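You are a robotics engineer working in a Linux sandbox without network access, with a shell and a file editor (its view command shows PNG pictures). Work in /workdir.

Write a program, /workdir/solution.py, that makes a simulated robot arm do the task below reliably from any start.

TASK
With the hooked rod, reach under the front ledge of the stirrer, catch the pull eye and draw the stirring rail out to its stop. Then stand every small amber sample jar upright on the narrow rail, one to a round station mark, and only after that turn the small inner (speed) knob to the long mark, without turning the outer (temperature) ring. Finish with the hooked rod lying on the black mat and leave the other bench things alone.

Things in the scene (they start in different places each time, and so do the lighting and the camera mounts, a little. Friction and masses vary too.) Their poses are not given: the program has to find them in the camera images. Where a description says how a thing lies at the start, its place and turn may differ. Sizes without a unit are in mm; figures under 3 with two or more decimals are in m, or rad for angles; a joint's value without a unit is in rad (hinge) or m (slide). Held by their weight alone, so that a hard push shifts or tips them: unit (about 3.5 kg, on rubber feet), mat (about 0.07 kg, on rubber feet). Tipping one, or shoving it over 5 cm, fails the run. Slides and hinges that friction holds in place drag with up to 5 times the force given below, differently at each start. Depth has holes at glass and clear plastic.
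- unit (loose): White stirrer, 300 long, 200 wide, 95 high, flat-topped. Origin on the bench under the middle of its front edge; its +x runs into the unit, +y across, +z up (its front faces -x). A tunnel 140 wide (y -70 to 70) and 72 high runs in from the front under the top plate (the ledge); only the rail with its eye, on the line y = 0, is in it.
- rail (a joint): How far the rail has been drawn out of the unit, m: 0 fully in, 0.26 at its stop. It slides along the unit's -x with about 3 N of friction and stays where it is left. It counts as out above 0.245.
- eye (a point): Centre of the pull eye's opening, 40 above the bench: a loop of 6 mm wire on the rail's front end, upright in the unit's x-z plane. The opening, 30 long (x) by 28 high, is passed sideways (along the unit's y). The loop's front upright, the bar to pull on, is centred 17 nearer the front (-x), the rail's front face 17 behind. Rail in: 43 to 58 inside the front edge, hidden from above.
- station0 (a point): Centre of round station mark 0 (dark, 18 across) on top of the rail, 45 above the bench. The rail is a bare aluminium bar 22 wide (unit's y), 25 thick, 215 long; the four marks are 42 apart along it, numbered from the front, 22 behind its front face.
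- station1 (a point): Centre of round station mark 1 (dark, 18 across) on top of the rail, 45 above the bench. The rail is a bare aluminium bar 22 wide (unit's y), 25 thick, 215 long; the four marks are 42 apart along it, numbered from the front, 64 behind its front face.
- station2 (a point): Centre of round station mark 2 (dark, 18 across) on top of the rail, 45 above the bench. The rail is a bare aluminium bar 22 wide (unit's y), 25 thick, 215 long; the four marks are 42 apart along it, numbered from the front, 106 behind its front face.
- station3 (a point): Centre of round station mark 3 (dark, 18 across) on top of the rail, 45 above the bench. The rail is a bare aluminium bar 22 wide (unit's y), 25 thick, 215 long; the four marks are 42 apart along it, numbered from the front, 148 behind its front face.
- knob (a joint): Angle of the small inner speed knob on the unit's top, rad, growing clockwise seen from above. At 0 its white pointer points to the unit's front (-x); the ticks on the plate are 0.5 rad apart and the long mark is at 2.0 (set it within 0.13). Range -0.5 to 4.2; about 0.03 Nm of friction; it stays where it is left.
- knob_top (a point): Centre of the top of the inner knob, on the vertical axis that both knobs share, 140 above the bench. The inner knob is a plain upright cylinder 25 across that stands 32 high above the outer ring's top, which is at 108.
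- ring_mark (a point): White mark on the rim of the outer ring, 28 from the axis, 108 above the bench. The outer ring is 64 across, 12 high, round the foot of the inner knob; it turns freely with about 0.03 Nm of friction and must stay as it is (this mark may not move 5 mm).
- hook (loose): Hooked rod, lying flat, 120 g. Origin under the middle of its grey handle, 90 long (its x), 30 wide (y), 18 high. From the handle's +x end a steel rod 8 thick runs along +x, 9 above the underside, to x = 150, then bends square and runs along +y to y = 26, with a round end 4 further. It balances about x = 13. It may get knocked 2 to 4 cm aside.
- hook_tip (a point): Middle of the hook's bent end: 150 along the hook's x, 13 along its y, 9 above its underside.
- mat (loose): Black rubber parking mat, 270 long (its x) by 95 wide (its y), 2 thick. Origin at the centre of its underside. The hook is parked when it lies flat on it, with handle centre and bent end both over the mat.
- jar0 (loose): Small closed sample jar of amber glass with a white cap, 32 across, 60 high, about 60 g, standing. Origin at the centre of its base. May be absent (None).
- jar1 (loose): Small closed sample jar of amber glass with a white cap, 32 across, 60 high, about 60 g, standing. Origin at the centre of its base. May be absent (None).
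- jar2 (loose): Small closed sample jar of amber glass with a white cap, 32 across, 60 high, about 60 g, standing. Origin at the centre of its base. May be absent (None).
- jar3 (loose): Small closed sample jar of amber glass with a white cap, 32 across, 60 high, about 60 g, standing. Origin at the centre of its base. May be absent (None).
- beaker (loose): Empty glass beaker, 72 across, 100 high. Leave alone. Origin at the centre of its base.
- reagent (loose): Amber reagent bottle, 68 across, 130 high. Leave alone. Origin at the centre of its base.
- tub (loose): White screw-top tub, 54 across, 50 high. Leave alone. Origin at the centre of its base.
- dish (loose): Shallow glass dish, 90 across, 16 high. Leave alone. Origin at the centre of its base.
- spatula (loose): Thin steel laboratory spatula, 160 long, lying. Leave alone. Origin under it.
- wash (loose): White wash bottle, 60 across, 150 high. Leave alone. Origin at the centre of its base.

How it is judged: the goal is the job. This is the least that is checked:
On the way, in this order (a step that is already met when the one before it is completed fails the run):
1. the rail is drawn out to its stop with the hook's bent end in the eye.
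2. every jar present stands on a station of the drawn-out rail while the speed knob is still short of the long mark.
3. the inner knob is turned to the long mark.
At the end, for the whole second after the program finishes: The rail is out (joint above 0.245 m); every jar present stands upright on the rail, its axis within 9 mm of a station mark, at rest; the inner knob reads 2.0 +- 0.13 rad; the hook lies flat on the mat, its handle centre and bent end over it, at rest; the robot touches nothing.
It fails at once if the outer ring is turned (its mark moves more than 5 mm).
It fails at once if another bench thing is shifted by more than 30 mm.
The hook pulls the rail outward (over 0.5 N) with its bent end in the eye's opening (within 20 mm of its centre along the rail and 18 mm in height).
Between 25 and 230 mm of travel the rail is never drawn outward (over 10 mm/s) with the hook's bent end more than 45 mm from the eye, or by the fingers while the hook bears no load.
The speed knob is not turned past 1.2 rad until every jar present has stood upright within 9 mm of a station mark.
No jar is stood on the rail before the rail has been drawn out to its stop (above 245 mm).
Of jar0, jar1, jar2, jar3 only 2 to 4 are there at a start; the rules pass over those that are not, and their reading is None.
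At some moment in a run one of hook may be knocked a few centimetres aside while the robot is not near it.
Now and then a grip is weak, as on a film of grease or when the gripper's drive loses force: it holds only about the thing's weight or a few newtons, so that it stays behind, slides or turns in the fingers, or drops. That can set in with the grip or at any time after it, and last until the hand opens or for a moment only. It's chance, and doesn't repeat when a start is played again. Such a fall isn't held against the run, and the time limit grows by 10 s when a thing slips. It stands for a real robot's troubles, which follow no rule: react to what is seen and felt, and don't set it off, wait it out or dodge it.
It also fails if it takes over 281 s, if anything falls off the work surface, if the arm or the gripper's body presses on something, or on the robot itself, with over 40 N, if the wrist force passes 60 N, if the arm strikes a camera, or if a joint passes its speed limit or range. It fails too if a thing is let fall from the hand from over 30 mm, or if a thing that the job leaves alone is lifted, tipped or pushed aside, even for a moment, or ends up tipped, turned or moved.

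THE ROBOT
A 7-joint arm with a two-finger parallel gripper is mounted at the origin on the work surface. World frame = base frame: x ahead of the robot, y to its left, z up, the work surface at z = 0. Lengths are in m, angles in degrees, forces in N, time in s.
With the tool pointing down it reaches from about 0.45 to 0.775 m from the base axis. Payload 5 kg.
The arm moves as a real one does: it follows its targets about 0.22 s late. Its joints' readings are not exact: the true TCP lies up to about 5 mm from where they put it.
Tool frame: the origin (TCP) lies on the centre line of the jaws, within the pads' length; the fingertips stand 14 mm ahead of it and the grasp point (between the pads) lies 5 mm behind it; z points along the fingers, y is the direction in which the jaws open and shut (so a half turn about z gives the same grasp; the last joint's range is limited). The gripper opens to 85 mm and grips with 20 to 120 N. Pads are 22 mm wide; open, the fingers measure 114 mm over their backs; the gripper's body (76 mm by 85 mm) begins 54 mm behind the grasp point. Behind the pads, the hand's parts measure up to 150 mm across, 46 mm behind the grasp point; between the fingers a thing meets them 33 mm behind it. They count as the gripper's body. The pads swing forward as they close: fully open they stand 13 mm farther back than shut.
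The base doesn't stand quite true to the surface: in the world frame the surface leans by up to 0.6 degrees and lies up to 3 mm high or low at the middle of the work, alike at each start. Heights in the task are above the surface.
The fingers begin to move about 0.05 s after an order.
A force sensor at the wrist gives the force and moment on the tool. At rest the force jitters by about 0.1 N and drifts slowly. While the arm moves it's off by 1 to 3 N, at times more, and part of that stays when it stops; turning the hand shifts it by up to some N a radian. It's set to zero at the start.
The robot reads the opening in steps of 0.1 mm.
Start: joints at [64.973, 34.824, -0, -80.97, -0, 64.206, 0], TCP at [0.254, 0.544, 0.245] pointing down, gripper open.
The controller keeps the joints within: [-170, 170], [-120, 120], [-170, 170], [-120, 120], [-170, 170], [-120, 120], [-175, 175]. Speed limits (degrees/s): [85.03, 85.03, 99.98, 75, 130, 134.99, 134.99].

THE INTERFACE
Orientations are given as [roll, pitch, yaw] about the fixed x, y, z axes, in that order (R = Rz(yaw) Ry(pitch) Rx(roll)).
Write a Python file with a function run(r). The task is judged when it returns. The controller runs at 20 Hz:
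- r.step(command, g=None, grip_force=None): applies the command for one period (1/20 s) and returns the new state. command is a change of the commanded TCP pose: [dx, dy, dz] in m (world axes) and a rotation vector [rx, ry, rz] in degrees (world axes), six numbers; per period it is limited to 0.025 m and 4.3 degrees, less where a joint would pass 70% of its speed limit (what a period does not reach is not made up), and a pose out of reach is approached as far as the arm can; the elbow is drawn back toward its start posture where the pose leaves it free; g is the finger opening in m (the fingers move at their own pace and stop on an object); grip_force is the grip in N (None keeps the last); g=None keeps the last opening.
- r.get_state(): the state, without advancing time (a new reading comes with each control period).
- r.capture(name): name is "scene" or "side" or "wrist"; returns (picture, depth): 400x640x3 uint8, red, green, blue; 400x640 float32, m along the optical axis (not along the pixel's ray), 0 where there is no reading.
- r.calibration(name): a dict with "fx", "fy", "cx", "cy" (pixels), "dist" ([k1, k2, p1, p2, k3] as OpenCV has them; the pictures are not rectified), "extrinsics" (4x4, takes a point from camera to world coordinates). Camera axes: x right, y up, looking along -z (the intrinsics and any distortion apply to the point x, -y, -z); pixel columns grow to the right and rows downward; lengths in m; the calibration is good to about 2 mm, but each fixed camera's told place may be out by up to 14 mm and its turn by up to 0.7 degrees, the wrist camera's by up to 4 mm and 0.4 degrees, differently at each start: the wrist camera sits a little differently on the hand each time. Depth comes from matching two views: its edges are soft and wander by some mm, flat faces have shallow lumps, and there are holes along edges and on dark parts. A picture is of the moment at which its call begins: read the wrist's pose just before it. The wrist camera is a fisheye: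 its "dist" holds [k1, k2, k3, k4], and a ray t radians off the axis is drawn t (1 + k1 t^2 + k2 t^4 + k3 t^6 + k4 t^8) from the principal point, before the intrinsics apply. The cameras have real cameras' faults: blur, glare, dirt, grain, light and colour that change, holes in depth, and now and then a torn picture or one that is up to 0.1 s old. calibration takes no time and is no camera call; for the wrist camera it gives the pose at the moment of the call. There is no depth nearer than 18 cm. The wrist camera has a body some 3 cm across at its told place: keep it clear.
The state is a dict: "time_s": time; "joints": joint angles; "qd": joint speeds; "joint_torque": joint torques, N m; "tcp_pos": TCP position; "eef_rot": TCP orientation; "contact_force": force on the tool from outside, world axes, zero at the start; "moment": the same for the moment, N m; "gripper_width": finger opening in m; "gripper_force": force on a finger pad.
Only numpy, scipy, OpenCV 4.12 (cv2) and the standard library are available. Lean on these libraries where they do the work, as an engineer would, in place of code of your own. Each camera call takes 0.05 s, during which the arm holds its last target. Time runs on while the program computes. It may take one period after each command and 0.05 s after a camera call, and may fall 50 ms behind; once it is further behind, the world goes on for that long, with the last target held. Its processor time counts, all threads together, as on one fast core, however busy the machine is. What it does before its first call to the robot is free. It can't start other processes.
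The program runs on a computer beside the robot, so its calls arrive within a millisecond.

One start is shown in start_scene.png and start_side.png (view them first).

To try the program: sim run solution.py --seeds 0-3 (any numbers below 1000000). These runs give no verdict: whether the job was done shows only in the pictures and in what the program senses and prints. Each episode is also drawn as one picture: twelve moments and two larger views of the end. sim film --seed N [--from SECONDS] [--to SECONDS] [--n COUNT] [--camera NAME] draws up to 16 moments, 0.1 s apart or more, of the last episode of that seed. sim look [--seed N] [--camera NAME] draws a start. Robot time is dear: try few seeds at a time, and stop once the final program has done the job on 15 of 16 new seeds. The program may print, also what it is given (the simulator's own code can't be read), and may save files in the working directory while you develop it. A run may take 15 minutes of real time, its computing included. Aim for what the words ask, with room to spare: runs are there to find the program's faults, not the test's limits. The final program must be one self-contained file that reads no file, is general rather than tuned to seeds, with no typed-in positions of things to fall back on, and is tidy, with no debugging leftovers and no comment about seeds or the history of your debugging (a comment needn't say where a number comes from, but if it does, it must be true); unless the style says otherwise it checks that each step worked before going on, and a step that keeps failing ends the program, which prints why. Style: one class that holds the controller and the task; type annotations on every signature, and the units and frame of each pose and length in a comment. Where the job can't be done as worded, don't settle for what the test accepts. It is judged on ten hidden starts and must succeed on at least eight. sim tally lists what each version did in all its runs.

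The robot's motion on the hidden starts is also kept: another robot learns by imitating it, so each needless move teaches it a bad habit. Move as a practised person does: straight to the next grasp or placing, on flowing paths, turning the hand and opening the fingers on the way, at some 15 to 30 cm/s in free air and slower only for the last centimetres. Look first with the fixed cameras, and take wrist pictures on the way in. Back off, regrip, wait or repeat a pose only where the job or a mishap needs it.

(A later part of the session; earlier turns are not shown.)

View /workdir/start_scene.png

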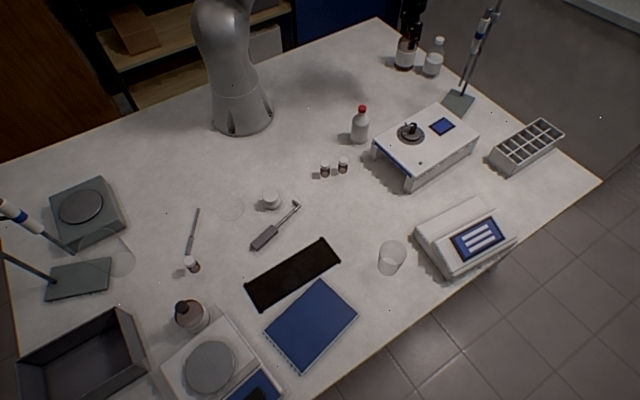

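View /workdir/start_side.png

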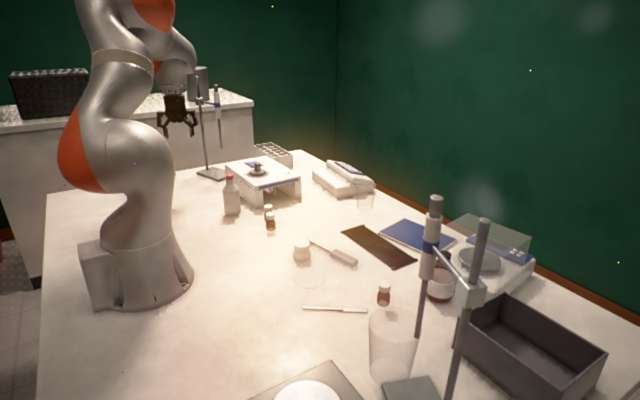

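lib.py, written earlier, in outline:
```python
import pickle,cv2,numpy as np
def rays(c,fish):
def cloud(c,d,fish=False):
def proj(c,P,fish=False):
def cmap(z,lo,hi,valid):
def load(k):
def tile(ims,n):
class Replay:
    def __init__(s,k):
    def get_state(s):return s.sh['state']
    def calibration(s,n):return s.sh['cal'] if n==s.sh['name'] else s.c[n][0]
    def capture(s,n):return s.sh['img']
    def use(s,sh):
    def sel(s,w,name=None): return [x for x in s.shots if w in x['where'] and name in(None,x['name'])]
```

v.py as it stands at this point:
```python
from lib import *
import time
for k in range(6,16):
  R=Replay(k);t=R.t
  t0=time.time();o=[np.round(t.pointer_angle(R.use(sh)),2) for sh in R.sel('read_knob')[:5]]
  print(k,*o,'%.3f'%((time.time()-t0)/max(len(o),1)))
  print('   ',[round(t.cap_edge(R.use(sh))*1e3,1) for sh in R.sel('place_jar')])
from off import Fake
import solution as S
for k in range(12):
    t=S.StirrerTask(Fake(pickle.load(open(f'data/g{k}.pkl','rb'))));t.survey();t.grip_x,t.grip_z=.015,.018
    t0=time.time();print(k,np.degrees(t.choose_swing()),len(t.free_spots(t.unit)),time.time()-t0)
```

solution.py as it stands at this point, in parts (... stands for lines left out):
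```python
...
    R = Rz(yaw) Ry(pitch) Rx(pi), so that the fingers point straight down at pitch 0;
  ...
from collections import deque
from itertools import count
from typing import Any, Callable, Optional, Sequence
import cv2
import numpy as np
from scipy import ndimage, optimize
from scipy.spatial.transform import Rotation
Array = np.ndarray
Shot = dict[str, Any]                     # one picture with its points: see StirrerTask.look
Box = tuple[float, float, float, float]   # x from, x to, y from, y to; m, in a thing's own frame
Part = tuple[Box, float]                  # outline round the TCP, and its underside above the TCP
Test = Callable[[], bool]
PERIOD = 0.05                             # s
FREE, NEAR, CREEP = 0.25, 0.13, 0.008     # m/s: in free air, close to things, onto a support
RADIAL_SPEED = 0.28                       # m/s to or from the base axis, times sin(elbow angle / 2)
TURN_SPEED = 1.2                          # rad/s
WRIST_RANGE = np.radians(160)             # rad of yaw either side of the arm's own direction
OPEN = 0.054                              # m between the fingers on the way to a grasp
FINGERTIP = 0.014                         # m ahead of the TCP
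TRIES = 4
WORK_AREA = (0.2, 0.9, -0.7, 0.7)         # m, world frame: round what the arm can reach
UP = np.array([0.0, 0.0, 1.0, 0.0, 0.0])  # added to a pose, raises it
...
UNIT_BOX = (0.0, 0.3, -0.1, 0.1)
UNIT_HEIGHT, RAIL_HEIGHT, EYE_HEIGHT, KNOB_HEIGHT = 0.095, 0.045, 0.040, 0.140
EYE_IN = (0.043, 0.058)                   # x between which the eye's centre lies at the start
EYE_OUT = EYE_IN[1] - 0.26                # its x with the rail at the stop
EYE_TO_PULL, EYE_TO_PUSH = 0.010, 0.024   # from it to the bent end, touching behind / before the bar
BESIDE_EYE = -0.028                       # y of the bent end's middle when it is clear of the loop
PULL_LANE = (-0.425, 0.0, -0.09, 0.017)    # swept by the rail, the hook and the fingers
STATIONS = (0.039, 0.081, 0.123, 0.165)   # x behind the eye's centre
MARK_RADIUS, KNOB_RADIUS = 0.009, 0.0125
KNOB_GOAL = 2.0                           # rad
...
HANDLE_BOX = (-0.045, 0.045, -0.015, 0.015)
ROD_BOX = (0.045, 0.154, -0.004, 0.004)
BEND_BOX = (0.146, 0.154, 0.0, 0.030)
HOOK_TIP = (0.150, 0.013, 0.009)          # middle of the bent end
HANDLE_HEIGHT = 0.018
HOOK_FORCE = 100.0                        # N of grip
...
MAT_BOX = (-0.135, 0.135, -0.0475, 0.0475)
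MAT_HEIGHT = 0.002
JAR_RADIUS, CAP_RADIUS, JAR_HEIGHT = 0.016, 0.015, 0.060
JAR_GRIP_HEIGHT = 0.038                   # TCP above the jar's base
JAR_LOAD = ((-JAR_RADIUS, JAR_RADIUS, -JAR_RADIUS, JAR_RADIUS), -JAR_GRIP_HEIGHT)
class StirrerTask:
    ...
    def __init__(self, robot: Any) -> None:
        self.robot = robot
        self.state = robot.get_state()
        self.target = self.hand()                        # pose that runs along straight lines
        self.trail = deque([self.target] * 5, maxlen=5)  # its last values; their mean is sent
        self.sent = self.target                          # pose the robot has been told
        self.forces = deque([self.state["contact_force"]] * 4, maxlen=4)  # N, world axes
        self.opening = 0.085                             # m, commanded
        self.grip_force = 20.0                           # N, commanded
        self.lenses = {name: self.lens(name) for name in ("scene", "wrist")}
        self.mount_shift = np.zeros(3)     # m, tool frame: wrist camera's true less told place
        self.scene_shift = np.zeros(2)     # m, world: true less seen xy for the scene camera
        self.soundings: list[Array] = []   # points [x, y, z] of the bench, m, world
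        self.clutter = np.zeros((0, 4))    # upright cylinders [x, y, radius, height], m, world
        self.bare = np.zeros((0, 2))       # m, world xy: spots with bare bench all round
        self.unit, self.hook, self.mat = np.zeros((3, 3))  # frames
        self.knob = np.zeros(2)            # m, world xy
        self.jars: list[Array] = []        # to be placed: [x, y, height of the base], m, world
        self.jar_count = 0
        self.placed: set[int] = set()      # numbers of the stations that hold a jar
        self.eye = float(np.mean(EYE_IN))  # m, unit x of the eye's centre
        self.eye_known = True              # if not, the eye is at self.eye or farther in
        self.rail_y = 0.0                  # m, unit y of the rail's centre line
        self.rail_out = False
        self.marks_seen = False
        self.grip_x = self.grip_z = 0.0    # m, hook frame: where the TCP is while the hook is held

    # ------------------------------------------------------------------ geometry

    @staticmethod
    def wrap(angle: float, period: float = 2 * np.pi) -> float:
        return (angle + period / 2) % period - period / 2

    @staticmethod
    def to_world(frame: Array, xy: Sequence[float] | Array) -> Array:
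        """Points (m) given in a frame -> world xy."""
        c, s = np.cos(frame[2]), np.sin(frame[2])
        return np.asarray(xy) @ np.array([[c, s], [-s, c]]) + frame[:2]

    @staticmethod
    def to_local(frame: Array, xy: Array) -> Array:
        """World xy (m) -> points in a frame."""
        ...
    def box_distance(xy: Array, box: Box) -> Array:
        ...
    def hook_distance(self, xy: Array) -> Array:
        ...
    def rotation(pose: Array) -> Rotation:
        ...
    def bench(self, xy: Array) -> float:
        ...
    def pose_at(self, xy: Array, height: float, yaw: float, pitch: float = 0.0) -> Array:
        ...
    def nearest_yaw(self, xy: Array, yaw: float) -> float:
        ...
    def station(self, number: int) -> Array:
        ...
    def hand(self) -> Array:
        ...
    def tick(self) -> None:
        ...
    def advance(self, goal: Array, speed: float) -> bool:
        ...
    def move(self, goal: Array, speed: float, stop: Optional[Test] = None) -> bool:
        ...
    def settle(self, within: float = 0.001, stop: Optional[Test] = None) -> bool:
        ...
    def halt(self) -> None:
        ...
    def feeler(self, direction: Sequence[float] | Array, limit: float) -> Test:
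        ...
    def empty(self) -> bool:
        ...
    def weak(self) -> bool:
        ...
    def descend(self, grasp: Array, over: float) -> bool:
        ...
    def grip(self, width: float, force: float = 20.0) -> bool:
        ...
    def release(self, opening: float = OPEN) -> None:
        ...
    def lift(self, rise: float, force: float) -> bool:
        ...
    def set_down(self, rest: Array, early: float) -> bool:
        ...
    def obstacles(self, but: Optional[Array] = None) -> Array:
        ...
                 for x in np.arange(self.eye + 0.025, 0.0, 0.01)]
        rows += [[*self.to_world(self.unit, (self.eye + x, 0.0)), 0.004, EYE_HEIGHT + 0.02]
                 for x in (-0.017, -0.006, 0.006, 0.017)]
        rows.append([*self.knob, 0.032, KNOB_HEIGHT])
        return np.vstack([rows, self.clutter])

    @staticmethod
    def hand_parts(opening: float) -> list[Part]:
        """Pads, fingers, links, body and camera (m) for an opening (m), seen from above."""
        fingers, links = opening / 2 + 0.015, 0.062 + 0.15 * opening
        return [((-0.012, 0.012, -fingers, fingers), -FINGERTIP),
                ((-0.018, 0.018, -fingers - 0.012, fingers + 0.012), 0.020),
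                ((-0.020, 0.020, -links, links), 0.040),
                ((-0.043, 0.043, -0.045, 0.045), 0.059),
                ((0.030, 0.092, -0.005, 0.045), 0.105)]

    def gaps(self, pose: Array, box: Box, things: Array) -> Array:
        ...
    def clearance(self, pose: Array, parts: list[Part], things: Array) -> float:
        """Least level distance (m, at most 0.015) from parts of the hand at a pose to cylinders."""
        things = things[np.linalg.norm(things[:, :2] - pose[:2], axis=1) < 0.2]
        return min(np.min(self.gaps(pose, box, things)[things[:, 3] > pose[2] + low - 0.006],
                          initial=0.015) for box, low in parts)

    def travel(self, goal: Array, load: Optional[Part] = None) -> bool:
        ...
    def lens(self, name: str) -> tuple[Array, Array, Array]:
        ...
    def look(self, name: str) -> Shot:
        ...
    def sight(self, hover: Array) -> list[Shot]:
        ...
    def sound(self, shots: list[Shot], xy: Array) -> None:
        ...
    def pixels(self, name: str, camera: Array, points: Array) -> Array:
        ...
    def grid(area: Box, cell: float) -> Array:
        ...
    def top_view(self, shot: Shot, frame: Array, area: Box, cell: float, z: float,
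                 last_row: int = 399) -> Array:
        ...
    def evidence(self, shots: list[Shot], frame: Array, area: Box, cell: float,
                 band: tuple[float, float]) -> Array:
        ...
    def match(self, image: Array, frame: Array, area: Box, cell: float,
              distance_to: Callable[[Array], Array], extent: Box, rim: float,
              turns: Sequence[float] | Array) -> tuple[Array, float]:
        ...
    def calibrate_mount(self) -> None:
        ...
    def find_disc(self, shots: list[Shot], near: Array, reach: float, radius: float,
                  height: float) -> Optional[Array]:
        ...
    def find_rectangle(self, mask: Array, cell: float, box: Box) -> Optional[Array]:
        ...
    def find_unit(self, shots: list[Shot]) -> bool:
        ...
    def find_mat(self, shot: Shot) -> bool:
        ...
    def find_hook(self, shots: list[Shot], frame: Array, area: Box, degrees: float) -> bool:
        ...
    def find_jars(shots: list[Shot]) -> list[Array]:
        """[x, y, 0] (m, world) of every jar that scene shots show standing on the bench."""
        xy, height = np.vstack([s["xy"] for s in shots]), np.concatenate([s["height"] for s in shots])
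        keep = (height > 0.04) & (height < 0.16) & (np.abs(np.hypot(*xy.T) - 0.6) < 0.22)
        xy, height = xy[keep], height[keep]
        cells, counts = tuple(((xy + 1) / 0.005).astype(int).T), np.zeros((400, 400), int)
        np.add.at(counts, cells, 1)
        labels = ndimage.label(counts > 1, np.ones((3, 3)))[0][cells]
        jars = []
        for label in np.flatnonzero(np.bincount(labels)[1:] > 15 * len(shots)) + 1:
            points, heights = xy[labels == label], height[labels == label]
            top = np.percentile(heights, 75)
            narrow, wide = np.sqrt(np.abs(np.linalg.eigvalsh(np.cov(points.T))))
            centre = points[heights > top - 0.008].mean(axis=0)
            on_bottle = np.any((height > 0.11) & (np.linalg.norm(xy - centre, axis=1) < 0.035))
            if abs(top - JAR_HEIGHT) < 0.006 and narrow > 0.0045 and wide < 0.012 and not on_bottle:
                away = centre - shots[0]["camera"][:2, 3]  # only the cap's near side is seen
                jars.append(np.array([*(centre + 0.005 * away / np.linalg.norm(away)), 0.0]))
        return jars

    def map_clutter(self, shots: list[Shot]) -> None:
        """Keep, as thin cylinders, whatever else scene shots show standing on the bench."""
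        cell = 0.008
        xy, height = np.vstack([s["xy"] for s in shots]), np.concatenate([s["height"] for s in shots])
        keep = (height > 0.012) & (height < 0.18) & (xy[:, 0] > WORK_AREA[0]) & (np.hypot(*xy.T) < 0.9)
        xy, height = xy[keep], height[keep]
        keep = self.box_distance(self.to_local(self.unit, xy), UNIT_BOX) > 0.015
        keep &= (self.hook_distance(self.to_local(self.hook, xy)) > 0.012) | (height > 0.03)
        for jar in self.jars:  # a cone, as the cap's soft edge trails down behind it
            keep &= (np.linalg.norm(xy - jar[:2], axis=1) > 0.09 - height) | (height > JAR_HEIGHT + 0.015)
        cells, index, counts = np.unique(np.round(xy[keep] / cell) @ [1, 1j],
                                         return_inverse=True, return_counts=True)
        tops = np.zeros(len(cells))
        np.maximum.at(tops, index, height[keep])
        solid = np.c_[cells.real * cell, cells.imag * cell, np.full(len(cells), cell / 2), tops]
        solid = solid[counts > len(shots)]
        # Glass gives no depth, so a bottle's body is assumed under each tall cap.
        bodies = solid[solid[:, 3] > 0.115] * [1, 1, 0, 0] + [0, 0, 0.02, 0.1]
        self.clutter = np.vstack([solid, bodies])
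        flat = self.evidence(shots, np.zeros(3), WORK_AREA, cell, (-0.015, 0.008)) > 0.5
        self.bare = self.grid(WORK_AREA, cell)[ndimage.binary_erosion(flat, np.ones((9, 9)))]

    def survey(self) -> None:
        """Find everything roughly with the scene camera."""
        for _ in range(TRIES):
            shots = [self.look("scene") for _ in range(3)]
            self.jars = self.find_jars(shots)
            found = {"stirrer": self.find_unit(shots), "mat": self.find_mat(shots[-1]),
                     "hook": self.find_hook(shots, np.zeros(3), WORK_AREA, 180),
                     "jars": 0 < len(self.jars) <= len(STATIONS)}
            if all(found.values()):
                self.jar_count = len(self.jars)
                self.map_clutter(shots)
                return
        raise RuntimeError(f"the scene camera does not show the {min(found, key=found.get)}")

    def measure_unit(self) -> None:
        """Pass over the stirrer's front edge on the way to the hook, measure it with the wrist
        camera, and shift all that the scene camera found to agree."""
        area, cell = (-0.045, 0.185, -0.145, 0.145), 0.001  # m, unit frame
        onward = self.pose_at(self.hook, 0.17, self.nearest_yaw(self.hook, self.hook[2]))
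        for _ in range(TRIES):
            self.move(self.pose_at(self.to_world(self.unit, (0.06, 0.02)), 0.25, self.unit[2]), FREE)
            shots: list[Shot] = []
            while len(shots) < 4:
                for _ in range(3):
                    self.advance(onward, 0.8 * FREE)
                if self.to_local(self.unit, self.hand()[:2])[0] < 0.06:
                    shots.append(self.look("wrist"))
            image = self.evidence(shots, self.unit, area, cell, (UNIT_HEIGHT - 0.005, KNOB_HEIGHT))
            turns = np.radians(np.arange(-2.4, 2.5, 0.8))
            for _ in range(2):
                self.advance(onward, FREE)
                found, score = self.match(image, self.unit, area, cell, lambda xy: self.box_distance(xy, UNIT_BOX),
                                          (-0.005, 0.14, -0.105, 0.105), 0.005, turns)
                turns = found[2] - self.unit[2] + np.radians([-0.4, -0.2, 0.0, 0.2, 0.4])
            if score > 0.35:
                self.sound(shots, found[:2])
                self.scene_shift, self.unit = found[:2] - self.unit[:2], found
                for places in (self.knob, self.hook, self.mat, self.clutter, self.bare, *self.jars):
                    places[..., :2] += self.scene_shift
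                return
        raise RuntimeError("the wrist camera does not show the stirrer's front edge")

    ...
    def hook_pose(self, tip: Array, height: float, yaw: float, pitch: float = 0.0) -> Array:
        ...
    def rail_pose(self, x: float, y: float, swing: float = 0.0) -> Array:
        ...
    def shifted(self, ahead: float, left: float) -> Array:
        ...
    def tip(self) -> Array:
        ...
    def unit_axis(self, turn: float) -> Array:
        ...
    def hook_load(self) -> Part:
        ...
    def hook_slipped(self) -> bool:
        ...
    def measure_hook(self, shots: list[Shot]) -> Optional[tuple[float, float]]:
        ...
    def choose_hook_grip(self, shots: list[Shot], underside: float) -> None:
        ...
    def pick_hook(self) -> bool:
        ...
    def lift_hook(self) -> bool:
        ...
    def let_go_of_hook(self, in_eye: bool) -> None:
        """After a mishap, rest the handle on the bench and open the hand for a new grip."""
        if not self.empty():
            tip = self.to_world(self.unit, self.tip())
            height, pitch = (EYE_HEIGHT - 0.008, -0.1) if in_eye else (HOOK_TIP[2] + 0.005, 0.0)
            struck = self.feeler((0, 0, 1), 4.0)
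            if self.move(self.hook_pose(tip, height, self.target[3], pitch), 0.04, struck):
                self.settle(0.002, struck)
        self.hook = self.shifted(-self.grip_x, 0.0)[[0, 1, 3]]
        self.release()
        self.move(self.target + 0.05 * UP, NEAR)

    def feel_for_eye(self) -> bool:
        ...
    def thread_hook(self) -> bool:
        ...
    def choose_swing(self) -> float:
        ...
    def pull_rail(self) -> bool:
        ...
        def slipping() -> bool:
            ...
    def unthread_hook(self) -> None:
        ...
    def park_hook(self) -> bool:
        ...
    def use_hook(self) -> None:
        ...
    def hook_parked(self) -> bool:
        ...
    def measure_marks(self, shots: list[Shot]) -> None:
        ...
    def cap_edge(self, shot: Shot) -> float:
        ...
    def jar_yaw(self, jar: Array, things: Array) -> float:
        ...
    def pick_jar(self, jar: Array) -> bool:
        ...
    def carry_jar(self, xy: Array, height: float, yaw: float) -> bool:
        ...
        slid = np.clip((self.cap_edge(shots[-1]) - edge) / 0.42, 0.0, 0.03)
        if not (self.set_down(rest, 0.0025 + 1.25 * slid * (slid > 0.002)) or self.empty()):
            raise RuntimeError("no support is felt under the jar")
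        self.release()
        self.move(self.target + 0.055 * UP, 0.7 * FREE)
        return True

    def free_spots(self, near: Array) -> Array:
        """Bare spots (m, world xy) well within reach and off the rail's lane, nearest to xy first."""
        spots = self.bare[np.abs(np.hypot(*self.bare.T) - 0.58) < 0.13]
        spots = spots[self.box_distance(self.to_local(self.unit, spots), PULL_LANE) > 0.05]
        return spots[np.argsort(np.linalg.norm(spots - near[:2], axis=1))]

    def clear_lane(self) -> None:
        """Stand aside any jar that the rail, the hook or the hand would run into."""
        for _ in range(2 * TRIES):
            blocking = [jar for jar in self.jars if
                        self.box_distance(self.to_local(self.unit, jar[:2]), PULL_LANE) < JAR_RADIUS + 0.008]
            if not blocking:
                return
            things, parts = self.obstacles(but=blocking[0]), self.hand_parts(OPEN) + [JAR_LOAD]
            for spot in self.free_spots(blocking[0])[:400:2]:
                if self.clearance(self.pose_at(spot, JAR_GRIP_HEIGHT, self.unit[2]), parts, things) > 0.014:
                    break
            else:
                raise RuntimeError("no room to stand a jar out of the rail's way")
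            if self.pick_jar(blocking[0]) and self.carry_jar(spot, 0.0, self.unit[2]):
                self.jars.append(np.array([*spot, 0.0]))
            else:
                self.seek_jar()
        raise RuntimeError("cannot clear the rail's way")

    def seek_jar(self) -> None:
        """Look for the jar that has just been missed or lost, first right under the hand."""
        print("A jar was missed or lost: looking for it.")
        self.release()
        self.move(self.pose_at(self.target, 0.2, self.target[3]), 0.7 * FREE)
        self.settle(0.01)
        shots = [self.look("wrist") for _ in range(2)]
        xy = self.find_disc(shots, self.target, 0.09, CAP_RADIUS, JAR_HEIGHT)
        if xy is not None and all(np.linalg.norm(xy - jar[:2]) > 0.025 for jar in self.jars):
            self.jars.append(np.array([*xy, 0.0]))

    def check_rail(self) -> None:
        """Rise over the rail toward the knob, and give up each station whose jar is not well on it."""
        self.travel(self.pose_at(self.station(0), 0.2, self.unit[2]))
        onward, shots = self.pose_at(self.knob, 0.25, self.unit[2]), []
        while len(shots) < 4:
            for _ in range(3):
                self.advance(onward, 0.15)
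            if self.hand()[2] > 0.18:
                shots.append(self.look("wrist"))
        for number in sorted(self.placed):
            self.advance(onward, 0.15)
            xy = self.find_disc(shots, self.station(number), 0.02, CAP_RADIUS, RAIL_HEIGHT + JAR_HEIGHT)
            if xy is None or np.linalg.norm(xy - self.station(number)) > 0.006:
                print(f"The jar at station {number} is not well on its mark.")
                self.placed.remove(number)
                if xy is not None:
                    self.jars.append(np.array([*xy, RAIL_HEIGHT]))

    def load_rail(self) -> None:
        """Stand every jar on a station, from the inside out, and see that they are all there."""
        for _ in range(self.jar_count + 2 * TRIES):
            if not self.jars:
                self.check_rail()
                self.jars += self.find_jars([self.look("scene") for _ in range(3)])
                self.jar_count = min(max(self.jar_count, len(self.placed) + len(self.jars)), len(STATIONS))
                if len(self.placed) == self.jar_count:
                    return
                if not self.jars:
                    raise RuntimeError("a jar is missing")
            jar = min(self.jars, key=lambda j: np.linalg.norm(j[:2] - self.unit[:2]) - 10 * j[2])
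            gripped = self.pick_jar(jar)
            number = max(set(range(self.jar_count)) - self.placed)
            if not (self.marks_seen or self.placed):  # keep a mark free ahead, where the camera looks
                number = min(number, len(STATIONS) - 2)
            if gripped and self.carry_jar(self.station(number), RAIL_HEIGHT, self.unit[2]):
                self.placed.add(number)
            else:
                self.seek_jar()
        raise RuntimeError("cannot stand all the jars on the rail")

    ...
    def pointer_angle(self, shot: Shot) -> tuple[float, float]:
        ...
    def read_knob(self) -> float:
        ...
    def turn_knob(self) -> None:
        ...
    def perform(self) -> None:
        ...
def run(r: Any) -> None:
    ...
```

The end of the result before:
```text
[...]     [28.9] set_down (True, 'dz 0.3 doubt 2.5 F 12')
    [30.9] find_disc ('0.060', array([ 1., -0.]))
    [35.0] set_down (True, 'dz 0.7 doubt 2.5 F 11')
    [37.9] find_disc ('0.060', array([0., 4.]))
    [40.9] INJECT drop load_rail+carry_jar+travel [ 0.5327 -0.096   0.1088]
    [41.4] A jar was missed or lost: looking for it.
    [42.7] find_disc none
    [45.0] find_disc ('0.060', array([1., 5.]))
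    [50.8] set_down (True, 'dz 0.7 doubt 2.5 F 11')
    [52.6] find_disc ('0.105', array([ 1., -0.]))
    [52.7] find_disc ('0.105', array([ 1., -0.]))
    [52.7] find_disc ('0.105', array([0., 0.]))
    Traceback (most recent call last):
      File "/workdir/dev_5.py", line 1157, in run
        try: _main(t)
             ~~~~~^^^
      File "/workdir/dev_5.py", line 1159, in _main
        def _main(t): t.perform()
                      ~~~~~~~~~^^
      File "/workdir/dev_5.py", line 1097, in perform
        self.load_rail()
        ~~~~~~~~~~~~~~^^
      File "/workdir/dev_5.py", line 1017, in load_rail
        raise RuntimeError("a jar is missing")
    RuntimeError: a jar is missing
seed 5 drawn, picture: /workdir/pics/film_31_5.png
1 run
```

```bash
cd /workdir; cat > v.py <<'E'
from lib import *
ims=[]
for k in(104,105):
  R=Replay(k)
  for sh in R.sel('seek_jar')[:1]+R.shots[-1:]:
    im,d=sh['img'];P=cloud(sh['cal'],d,sh['name']=='wrist');a,b=show(im),cmap(P[...,2],-.02,.08,d>0)
    if sh['name']=='scene':a,b=[cv2.resize(x[120:320,180:500],None,fx=2,fy=2) for x in(a,b)]
    ims+=[a,b]
  for st,sent,g,w in R.log:
    if np.linalg.norm(st['contact_force'])>24: print(k,'%.2f'%st['time_s'],st['tcp_pos'],st['contact_force'].round(1),st['gripper_width'],w[:4])
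  if k==104:
    print([(round(st['time_s'],1),round(st['gripper_force']),round(st['gripper_width']*1e3,1)) for st,_,_,w in R.log if 16.5<st['time_s']<17.5])
sh=R.sel('pick_hook')[-1];ims+=[show(sh['img'][0])]
cv2.imwrite('pics/a.png',tile(ims,3))
E
python3 v.py; sim film --seed 5 --from 40.8 --to 44 --n 16; sim film --seed 4 --from 3 --to 22 --n 16
```

View /workdir/pics/a.png

```text
[(16.5, 99, 27.5), (16.6, 99, 27.5), (16.6, 99, 27.5), (16.7, 100, 27.5), (16.7, 100, 29.8), (16.8, 100, 29.9), (16.9, 100, 29.9), (16.9, 100, 29.9), (17.0, 100, 29.9), (17.0, 100, 29.9), (17.1, 100, 29.9), (17.2, 100, 29.9), (17.2, 100, 29.9), (17.3, 100, 29.9), (17.3, 100, 29.9), (17.4, 100, 29.9), (17.5, 100, 29.9)]
105 12.07 [0.5836 0.033  0.0382] [ 0.   4.5 55.3] 0.0 ['tick', 'halt', 'move', 'let_go_of_hook']
105 12.12 [0.5844 0.0329 0.0378] [ 1.1  4.5 64.1] -0.0 ['tick', 'release', 'let_go_of_hook', 'use_hook']
105 12.17 [0.5849 0.0328 0.0383] [11.7  0.5 49.8] 0.005808 ['tick', 'release', 'let_go_of_hook', 'use_hook']
105 12.22 [0.5849 0.0327 0.0388] [ 8.  -0.9 33.3] 0.013189 ['tick', 'release', 'let_go_of_hook', 'use_hook']
105 21.87 [ 0.6701 -0.2532  0.0248] [-8.1  3.3 22.4] 0.027346 ['tick', 'release', 'park_hook', 'use_hook']
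picture: /workdir/pics/part_4_5.png
picture: /workdir/pics/part_5_4.png
```

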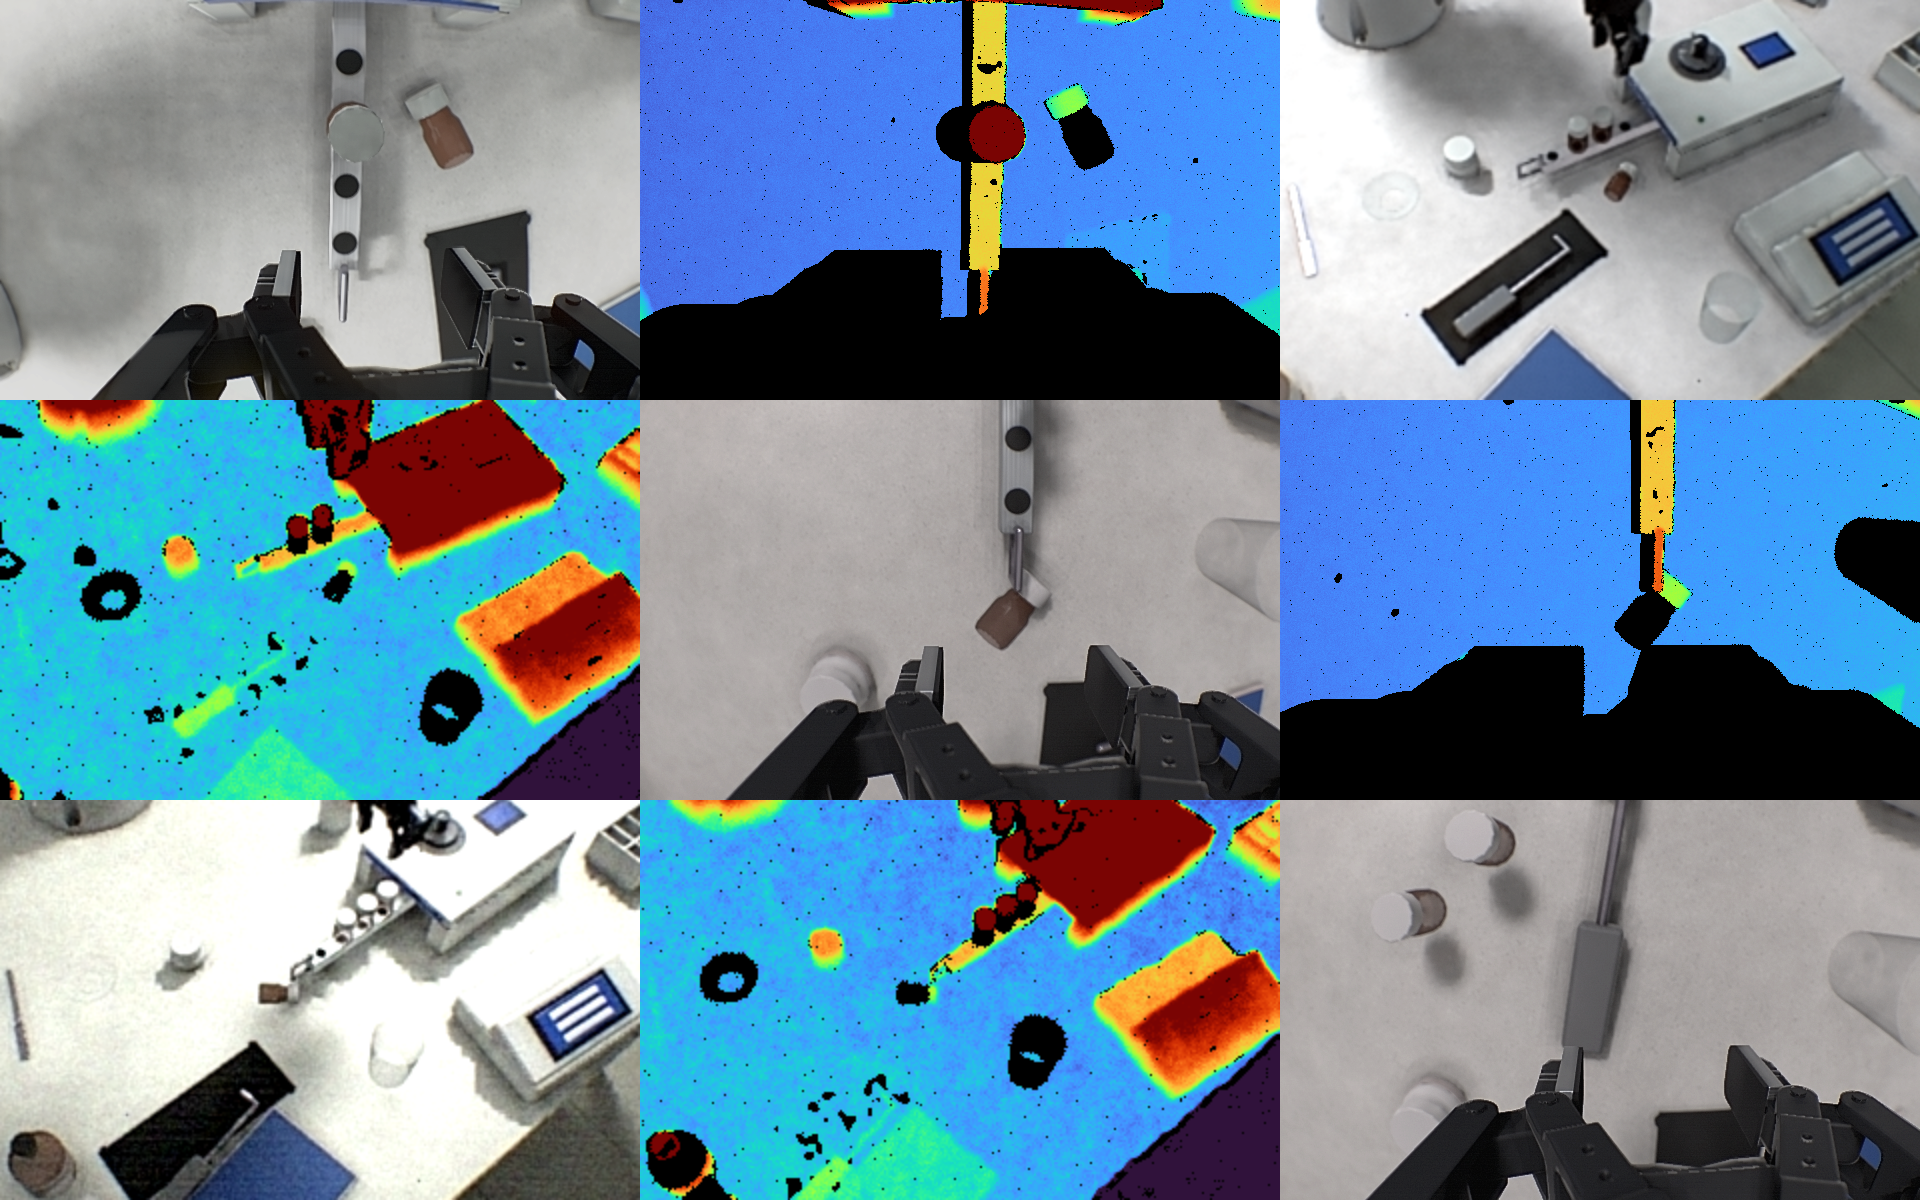

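```bash
cd /workdir; cat > ed.py <<'E'
s=open('solution.py').read()
def rep(a,b,n=1):
    global s
    assert s.count(a)==n,(a,s.count(a)); s=s.replace(a,b)
def between(a,b,new):
    global s
    i=s.index(a);j=s.index(b,i); s=s[:i]+new+s[j:]
def save(): open('solution.py','w').write(s)
E
python3 - <<'E'
from ed import *
rep('''            struck = self.feeler((0, 0, 1), 4.0)
            if self.move(self.hook_pose(tip, height, self.target[3], pitch), 0.04, struck):
                self.settle(0.002, struck)
''','''            struck = self.feeler((0, 0, 1), 4.0)

            def over() -> bool:
                return struck() or self.state["gripper_width"] < 0.025

            if self.move(self.hook_pose(tip, height, self.target[3], pitch), 0.03, over):
                self.settle(0.003, over)
''')
between('    def hand_parts(','    def gaps(','''    def hand_parts(opening: float, pitch: float = 0.0) -> list[Part]:
        """The hand at an opening (m) and a pitch (rad), as outlines seen from above."""
        fingers, links = opening / 2 + 0.015, 0.062 + 0.15 * opening
        boxes = (  # m, upright hand: x from, to; y from, to; above the TCP from, to
            (-0.012, 0.012, -fingers, fingers, -FINGERTIP, 0.02),           # pads
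            (-0.018, 0.018, -fingers - 0.012, fingers + 0.012, 0.02, 0.04),  # fingers
            (-0.02, 0.02, -links, links, 0.04, 0.075),                      # links
            (-0.041, 0.041, -0.045, 0.045, 0.059, 0.1),                     # body
            (-0.041, 0.041, -0.045, 0.045, 0.1, 0.15),
            (0.03, 0.092, -0.005, 0.045, 0.105, 0.15),                      # camera
            (-0.055, 0.055, -0.055, 0.055, 0.15, 0.21),                     # flange
            (-0.08, 0.08, -0.08, 0.08, 0.21, 0.33))                         # wrist
        c, s, parts = np.cos(pitch), np.sin(pitch), []
        for box in boxes:
            x, up = np.meshgrid(box[:2], box[4:])
            ahead = c * x + s * up
            parts.append(((ahead.min(), ahead.max(), box[2], box[3]), (c * up - s * x).min()))
        return parts

''')
rep("things[:, :2] - pose[:2], axis=1) < 0.2]","things[:, :2] - pose[:2], axis=1) < 0.2 + 0.15 * abs(pose[4])]")
rep('''    @staticmethod
    def find_jars(shots: list[Shot]) -> list[Array]:
        """[x, y, 0] (m, world) of every jar that scene shots show standing on the bench."""
''','''    def find_jars(self, shots: list[Shot]) -> list[Array]:
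        """[x, y, 0] (m, world) of each jar, not yet listed, that shots show standing on the bench."""
''')
rep('''        xy, height = xy[keep], height[keep]
        cells, counts =''','''        xy, height = xy[keep], height[keep]
        if self.rail_out:
            keep = self.box_distance(self.to_local(self.unit, xy), (self.eye - 0.015, 0.0, -0.005, 0.005)) > 0.01
            xy, height = xy[keep], height[keep]
        cells, counts =''')
rep('''            if abs(top - JAR_HEIGHT) < 0.006 and narrow > 0.0045 and wide < 0.012 and not on_bottle:
''','''            listed = any(np.linalg.norm(centre - jar[:2]) < 0.025 for jar in self.jars)
            if abs(top - JAR_HEIGHT) < 0.006 and narrow > 0.0045 and wide < 0.012 and not (on_bottle or listed):
''')
rep('''            self.jars = self.find_jars(shots)
''','''            self.jars += self.find_jars(shots)
''')
rep('''    def map_clutter(''','''    def find_fallen_jar(self, shots: list[Shot], near: Array, reach: float) -> Optional[Array]:
        """Frame (centred, x toward the cap) of a jar on its side within a reach (m) of world xy:
        a patch of amber with a low cap at one end."""
        shot, frame, area = shots[-1], np.array([near[0], near[1], 0.0]), (-reach, reach) * 2
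        cell = 0.0015 if shot["name"] == "wrist" else 0.004
        view = self.top_view(shot, frame, area, cell, shot["plane"] @ [*near[:2], 1] + JAR_RADIUS)
        warmth = np.log((view[..., 0] + 10) / (view[..., 2] + 10))
        amber = ndimage.binary_opening(warmth > np.nanmedian(warmth) + 0.2, iterations=round(0.004 / cell))
        caps = self.evidence(shots, frame, area, cell, (0.021, 0.037)) > 0.5
        caps &= ~ndimage.binary_dilation(self.evidence(shots, frame, area, cell, (0.04, 0.2)) > -0.5
                                         + (self.evidence(shots, frame, area, cell, (-0.02, 0.2)) == 0))
        image, places = np.float32(2 * (amber | caps) - 1), self.grid(area, cell)
        outline = (-JAR_HEIGHT / 2, JAR_HEIGHT / 2, -JAR_RADIUS, JAR_RADIUS)
        labels, best, found = ndimage.label(amber)[0], 0.5, None
        for label in np.flatnonzero(np.abs(np.bincount(labels.ravel())[1:] * cell ** 2 - 0.0015) < 0.0009) + 1:
            body = places[labels == label].mean(axis=0)
            cap = places[caps & (np.linalg.norm(places - body, axis=-1) < 0.042)]
            if len(cap) * cell ** 2 < 0.0001:
                continue
            axis = np.median(cap, axis=0) - body
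            close = np.where(np.linalg.norm(places - body, axis=-1) < 0.05, image, np.float32(-1))
            guess, score = self.match(close, frame, area, cell, lambda xy: self.box_distance(xy, outline),
                                      (-0.038, 0.038, -0.024, 0.024), 0.008,
                                      np.arctan2(axis[1], axis[0]) + np.radians(np.arange(-24, 25, 3)))
            if score > best:
                best, found = score, guess
        return found

    def map_clutter(''')
rep('''        flat = self.evidence(shots, np.zeros(3), WORK_AREA, cell, (-0.015, 0.008)) > 0.5
        self.bare = self.grid(WORK_AREA, cell)[ndimage.binary_erosion(flat, np.ones((9, 9)))]
''','''        flat, places = self.evidence(shots, np.zeros(3), WORK_AREA, cell, (-0.015, 0.008)), self.grid(WORK_AREA, cell)
        self.bare = places[ndimage.binary_erosion(flat > 0.5, np.ones((9, 9)))]
        self.blind = places[ndimage.binary_opening(flat == 0, np.ones((5, 5)))]
''')
rep('''        self.unit, self.hook, self.mat =''','''        self.blind = np.zeros((0, 2))      # m, world xy: spots with no depth, as under glassware
        self.unit, self.hook, self.mat =''')
rep("self.clutter, self.bare, *self.jars","self.clutter, self.bare, self.blind, *self.jars")
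between('    def seek_jar(','    def check_rail(','''    def tilted_room(self, pose: Array, opening: float, things: Array) -> float:
        """Clearance (m) of the hand at a pose that may be pitched; negative if out of reach."""
        wrist = pose[:3] - self.rotation(pose).apply([0.0, 0.0, WRIST_TO_TCP])
        turn = abs(self.wrap(pose[3] - np.arctan2(pose[1], pose[0])))
        if not 0.46 < np.linalg.norm(wrist - SHOULDER) < 0.77 or turn > WRIST_RANGE - abs(pose[4]):
            return -1.0
        return self.clearance(pose, self.hand_parts(opening, pose[4]), things)

    def side_grasp(self, jar: Array, turn: float, pitch: float) -> Array:
        """Pose for gripping a fallen jar (its frame), the hand turned (rad) from its axis and pitched."""
        xy = self.to_world(jar, (-0.004 * abs(np.cos(turn)), 0.0))
        return self.pose_at(xy, JAR_RADIUS + 0.005, self.nearest_yaw(xy, jar[2] + turn), pitch)

    def handle_fallen_jar(self, grasp: Array, rest: Array, width: float) -> bool:
        """Grip a fallen jar across a width (m) at one pose, swing it high up, and let go at another."""
        self.opening, high = width + 0.018, 0.17
        for pose, speed in ((self.pose_at(grasp, high, *grasp[3:]), FREE), (grasp + 0.05 * UP, NEAR)):
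            self.move(pose, speed)
            self.settle(0.01)
        if not (self.descend(grasp, 0.04) and self.grip(width, 40.0) and self.lift(0.04, 40.0)):
            return False
        for pose in (grasp, rest):
            if not self.move(self.pose_at(pose, high, *pose[3:]), 0.7 * FREE, self.empty):
                return False
        self.settle(0.01)
        self.move(rest + 0.03 * UP, NEAR)
        self.grip_force = 20.0
        self.set_down(rest, 0.006)
        self.release(width + 0.022)
        self.move(self.pose_at(rest, high, *rest[3:]), NEAR)
        return True

    def right_jar(self, jar: Array) -> Array:
        """Stand a fallen jar (its frame) up on the bench: grip it with the hand leaning over its cap
        and pitch the hand a quarter turn. If there is no room for that, lay it where there is.
        Returns the world xy (m) at which to look for it next."""
        lean, across = np.radians(-50), 2 * JAR_RADIUS
        things = np.vstack([self.obstacles(), np.c_[self.blind, np.tile([0.004, 0.1], (len(self.blind), 1))],
                            [[*self.to_world(self.hook, (x, 0.0)), 0.02, 0.025] for x in np.arange(-0.04, 0.16, 0.02)]])
        spots = [xy for xy in self.free_spots(jar, 0.0)[::4] if np.min(np.linalg.norm(things[:, :2] - xy, axis=1)) > 0.06]
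        places = [np.array([*xy, np.arctan2(xy[1], xy[0]) + turn]) for xy in spots[:80]
                  for turn in np.radians([-90, 90, -60, 60])]
        grasp = self.side_grasp(jar, np.pi, lean)
        if self.tilted_room(grasp, across + 0.018, things) > 0.005:
            width = across
            rests = (self.pose_at(place, JAR_HEIGHT / 2 - 0.004, place[2], lean + np.pi / 2) for place in places)
        else:
            room, _, turn, pitch, width = max(
                (self.tilted_room(self.side_grasp(jar, turn, pitch), width + 0.018, things), -abs(pitch), turn, pitch, width)
                for turn, width in ((0.0, across), (np.pi, across), (np.pi / 2, JAR_HEIGHT), (-np.pi / 2, JAR_HEIGHT))
                for pitch in np.radians([0, -15, 15, -30, 30]))
            if room < -0.002:
                raise RuntimeError("a fallen jar lies where the hand cannot get at it")
            grasp = self.side_grasp(jar, turn, pitch)
            rests = (self.side_grasp(place, turn, pitch) for place in places
                     if self.tilted_room(self.side_grasp(place, np.pi, lean), OPEN, things) > 0.014)
        rest = next((pose for pose in rests if self.tilted_room(pose, width + 0.022, things) > 0.01), None)
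        if rest is None:
            raise RuntimeError("no room to stand a fallen jar up")
        if not self.handle_fallen_jar(grasp, rest, width):
            self.release()
            self.move(self.pose_at(self.target, 0.17, *self.target[3:]), NEAR)
        return self.target[:2]

    def seek_jar(self, near: Array) -> None:
        """Look down on world xy (m) for a jar that has been missed or lost. List it if it stands,
        and stand it up if it has fallen. If it isn't there, the scene camera will have to find it."""
        print("A jar was missed or lost: looking for it.")
        self.release()
        for _ in range(2 * TRIES):
            self.move(self.pose_at(self.target, max(self.target[2], 0.15), *self.target[3:]), 0.7 * FREE)
            self.travel(self.pose_at(near, 0.24, self.unit[2]))
            self.settle(0.003)
            shots = [self.look("wrist") for _ in range(3)]
            if standing := self.find_jars(shots):
                self.jars += standing
                return
            if (fallen := self.find_fallen_jar(shots, near, 0.22)) is not None:
                self.sound(shots, fallen[:2])
                near = self.right_jar(fallen)
            elif (fallen := self.find_fallen_jar([self.look("scene") for _ in range(3)], near, 0.4)) is not None \\
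                    and np.linalg.norm(fallen[:2] - near[:2]) > 0.02:
                near = fallen[:2]
            else:
                return
        raise RuntimeError("cannot stand a fallen jar up")

''')
rep('''                self.seek_jar()
''','''                self.seek_jar(self.target[:2])
''',2)
rep('''    def free_spots(self, near: Array) -> Array:
        """Bare spots (m, world xy) well within reach and off the rail's lane, nearest to xy first."""
''','''    def free_spots(self, near: Array) -> Array:
        """Bare spots (m, world xy) well within reach and out of the rail's way, nearest to xy first."""
''')
rep('''        spots = spots[self.box_distance(self.to_local(self.unit, spots), PULL_LANE) > 0.05]
''','''        if not self.rail_out:
            spots = spots[self.box_distance(self.to_local(self.unit, spots), PULL_LANE) > 0.05]
''')
rep("self.free_spots(jar, 0.0)","self.free_spots(jar)")
rep('''                if not self.jars:
                    raise RuntimeError("a jar is missing")
''','''                if not self.jars:
                    self.seek_jar(self.station(1))
                if not self.jars:
                    raise RuntimeError("a jar is missing")
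''')
rep('''TRIES = 4
''','''WRIST_TO_TCP = 0.286                      # m, along the fingers
SHOULDER = (0.0, 0.0, 0.36)               # m, world frame
TRIES = 4
''')
rep('''        caps = self.evidence(shots, frame, area, cell, (0.021, 0.037)) > 0.5
        caps &= ~ndimage.binary_dilation(self.evidence(shots, frame, area, cell, (0.04, 0.2)) > -0.5
                                         + (self.evidence(shots, frame, area, cell, (-0.02, 0.2)) == 0))
''','''        caps = self.evidence(shots, frame, area, cell, (0.021, 0.037)) > 0.5
        caps &= ~ndimage.binary_dilation(self.evidence(shots, frame, area, cell, (0.04, 0.2)) > 0, iterations=2)
''')
save()
E
cat > v.py <<'E'
from lib import *
import time,solution as S
ims=[]
for k in(104,105):
  R=Replay(k);t=R.t
  sv=[R.use(x) for x in R.sel('survey')];t.survey.__func__
  t.jars=[];t.jars=t.find_jars(sv);t.find_unit(sv);t.find_hook(sv,np.zeros(3),S.WORK_AREA,180);t.map_clutter(sv);cl,bl,ba=t.clutter,t.blind,t.bare
  for name,sel,reach in(('wrist',R.sel('seek_jar'),.22),('scene',R.shots[-3:],.4)):
    shots=[R.use(x) for x in sel];near=R.sel('seek_jar')[0]['state']['tcp_pos'][:2]
    t0=time.time();f=t.find_fallen_jar(shots,near,reach);print(k,name,f,time.time()-t0,t.find_jars(shots))
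    im=show(sel[-1]['img'][0]).copy()
    if f is not None:
      p=t.to_world(f,[(-.03,-.016),(.03,-.016),(.04,0),(.03,.016),(-.03,.016)]);z=shots[-1]['plane']@[*f[:2],1]+.016
      cv2.polylines(im,[t.pixels(name,shots[-1]['camera'],np.c_[p,[z]*5]).round().astype(np.int32)],True,(0,0,255))
      if name=='wrist':
        t.clutter,t.blind,t.bare=cl,bl,ba
        t.handle_fallen_jar=lambda g,r,w:print('plan',g,r,w) or True
        t0=time.time()
        try:t.right_jar(f)
        except RuntimeError as e:print(e)
        print(time.time()-t0)
    else: pass
    if name=='scene':
      for p in t.pixels(name,shots[-1]['camera'],np.c_[bl,0*bl[:,0]]):cv2.circle(im,tuple(p.astype(int)),0,(255,0,255))
      for p in t.pixels(name,shots[-1]['camera'],np.c_[ba,0*ba[:,0]]):cv2.circle(im,tuple(p.astype(int)),0,(0,200,0))
    ims.append(cv2.resize(im,None,fx=1.5,fy=1.5))
cv2.imwrite('pics/a.png',tile(ims,2))
E
python3 v.py
```

View /workdir/pics/a.png

```text
104 wrist [0.5872 0.1047 1.9544] 0.07805371284484863 []
plan [ 0.5887  0.101   0.022  -1.1872  0.2618] [0.7037 0.064  0.023  1.6558 0.2618] 0.032
0.2151963710784912
104 scene [0.5878 0.1029 2.1351] 0.04746842384338379 []
105 wrist [ 0.5747 -0.0007  0.971 ] 0.07475614547729492 []
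plan [ 0.5725 -0.004   0.0229 -2.1706  0.2618] [ 0.5053 -0.1682  0.0246  1.2419  0.2618] 0.032
0.18591666221618652
105 scene [ 0.5785 -0.0047  0.7024] 0.03952598571777344 []
```

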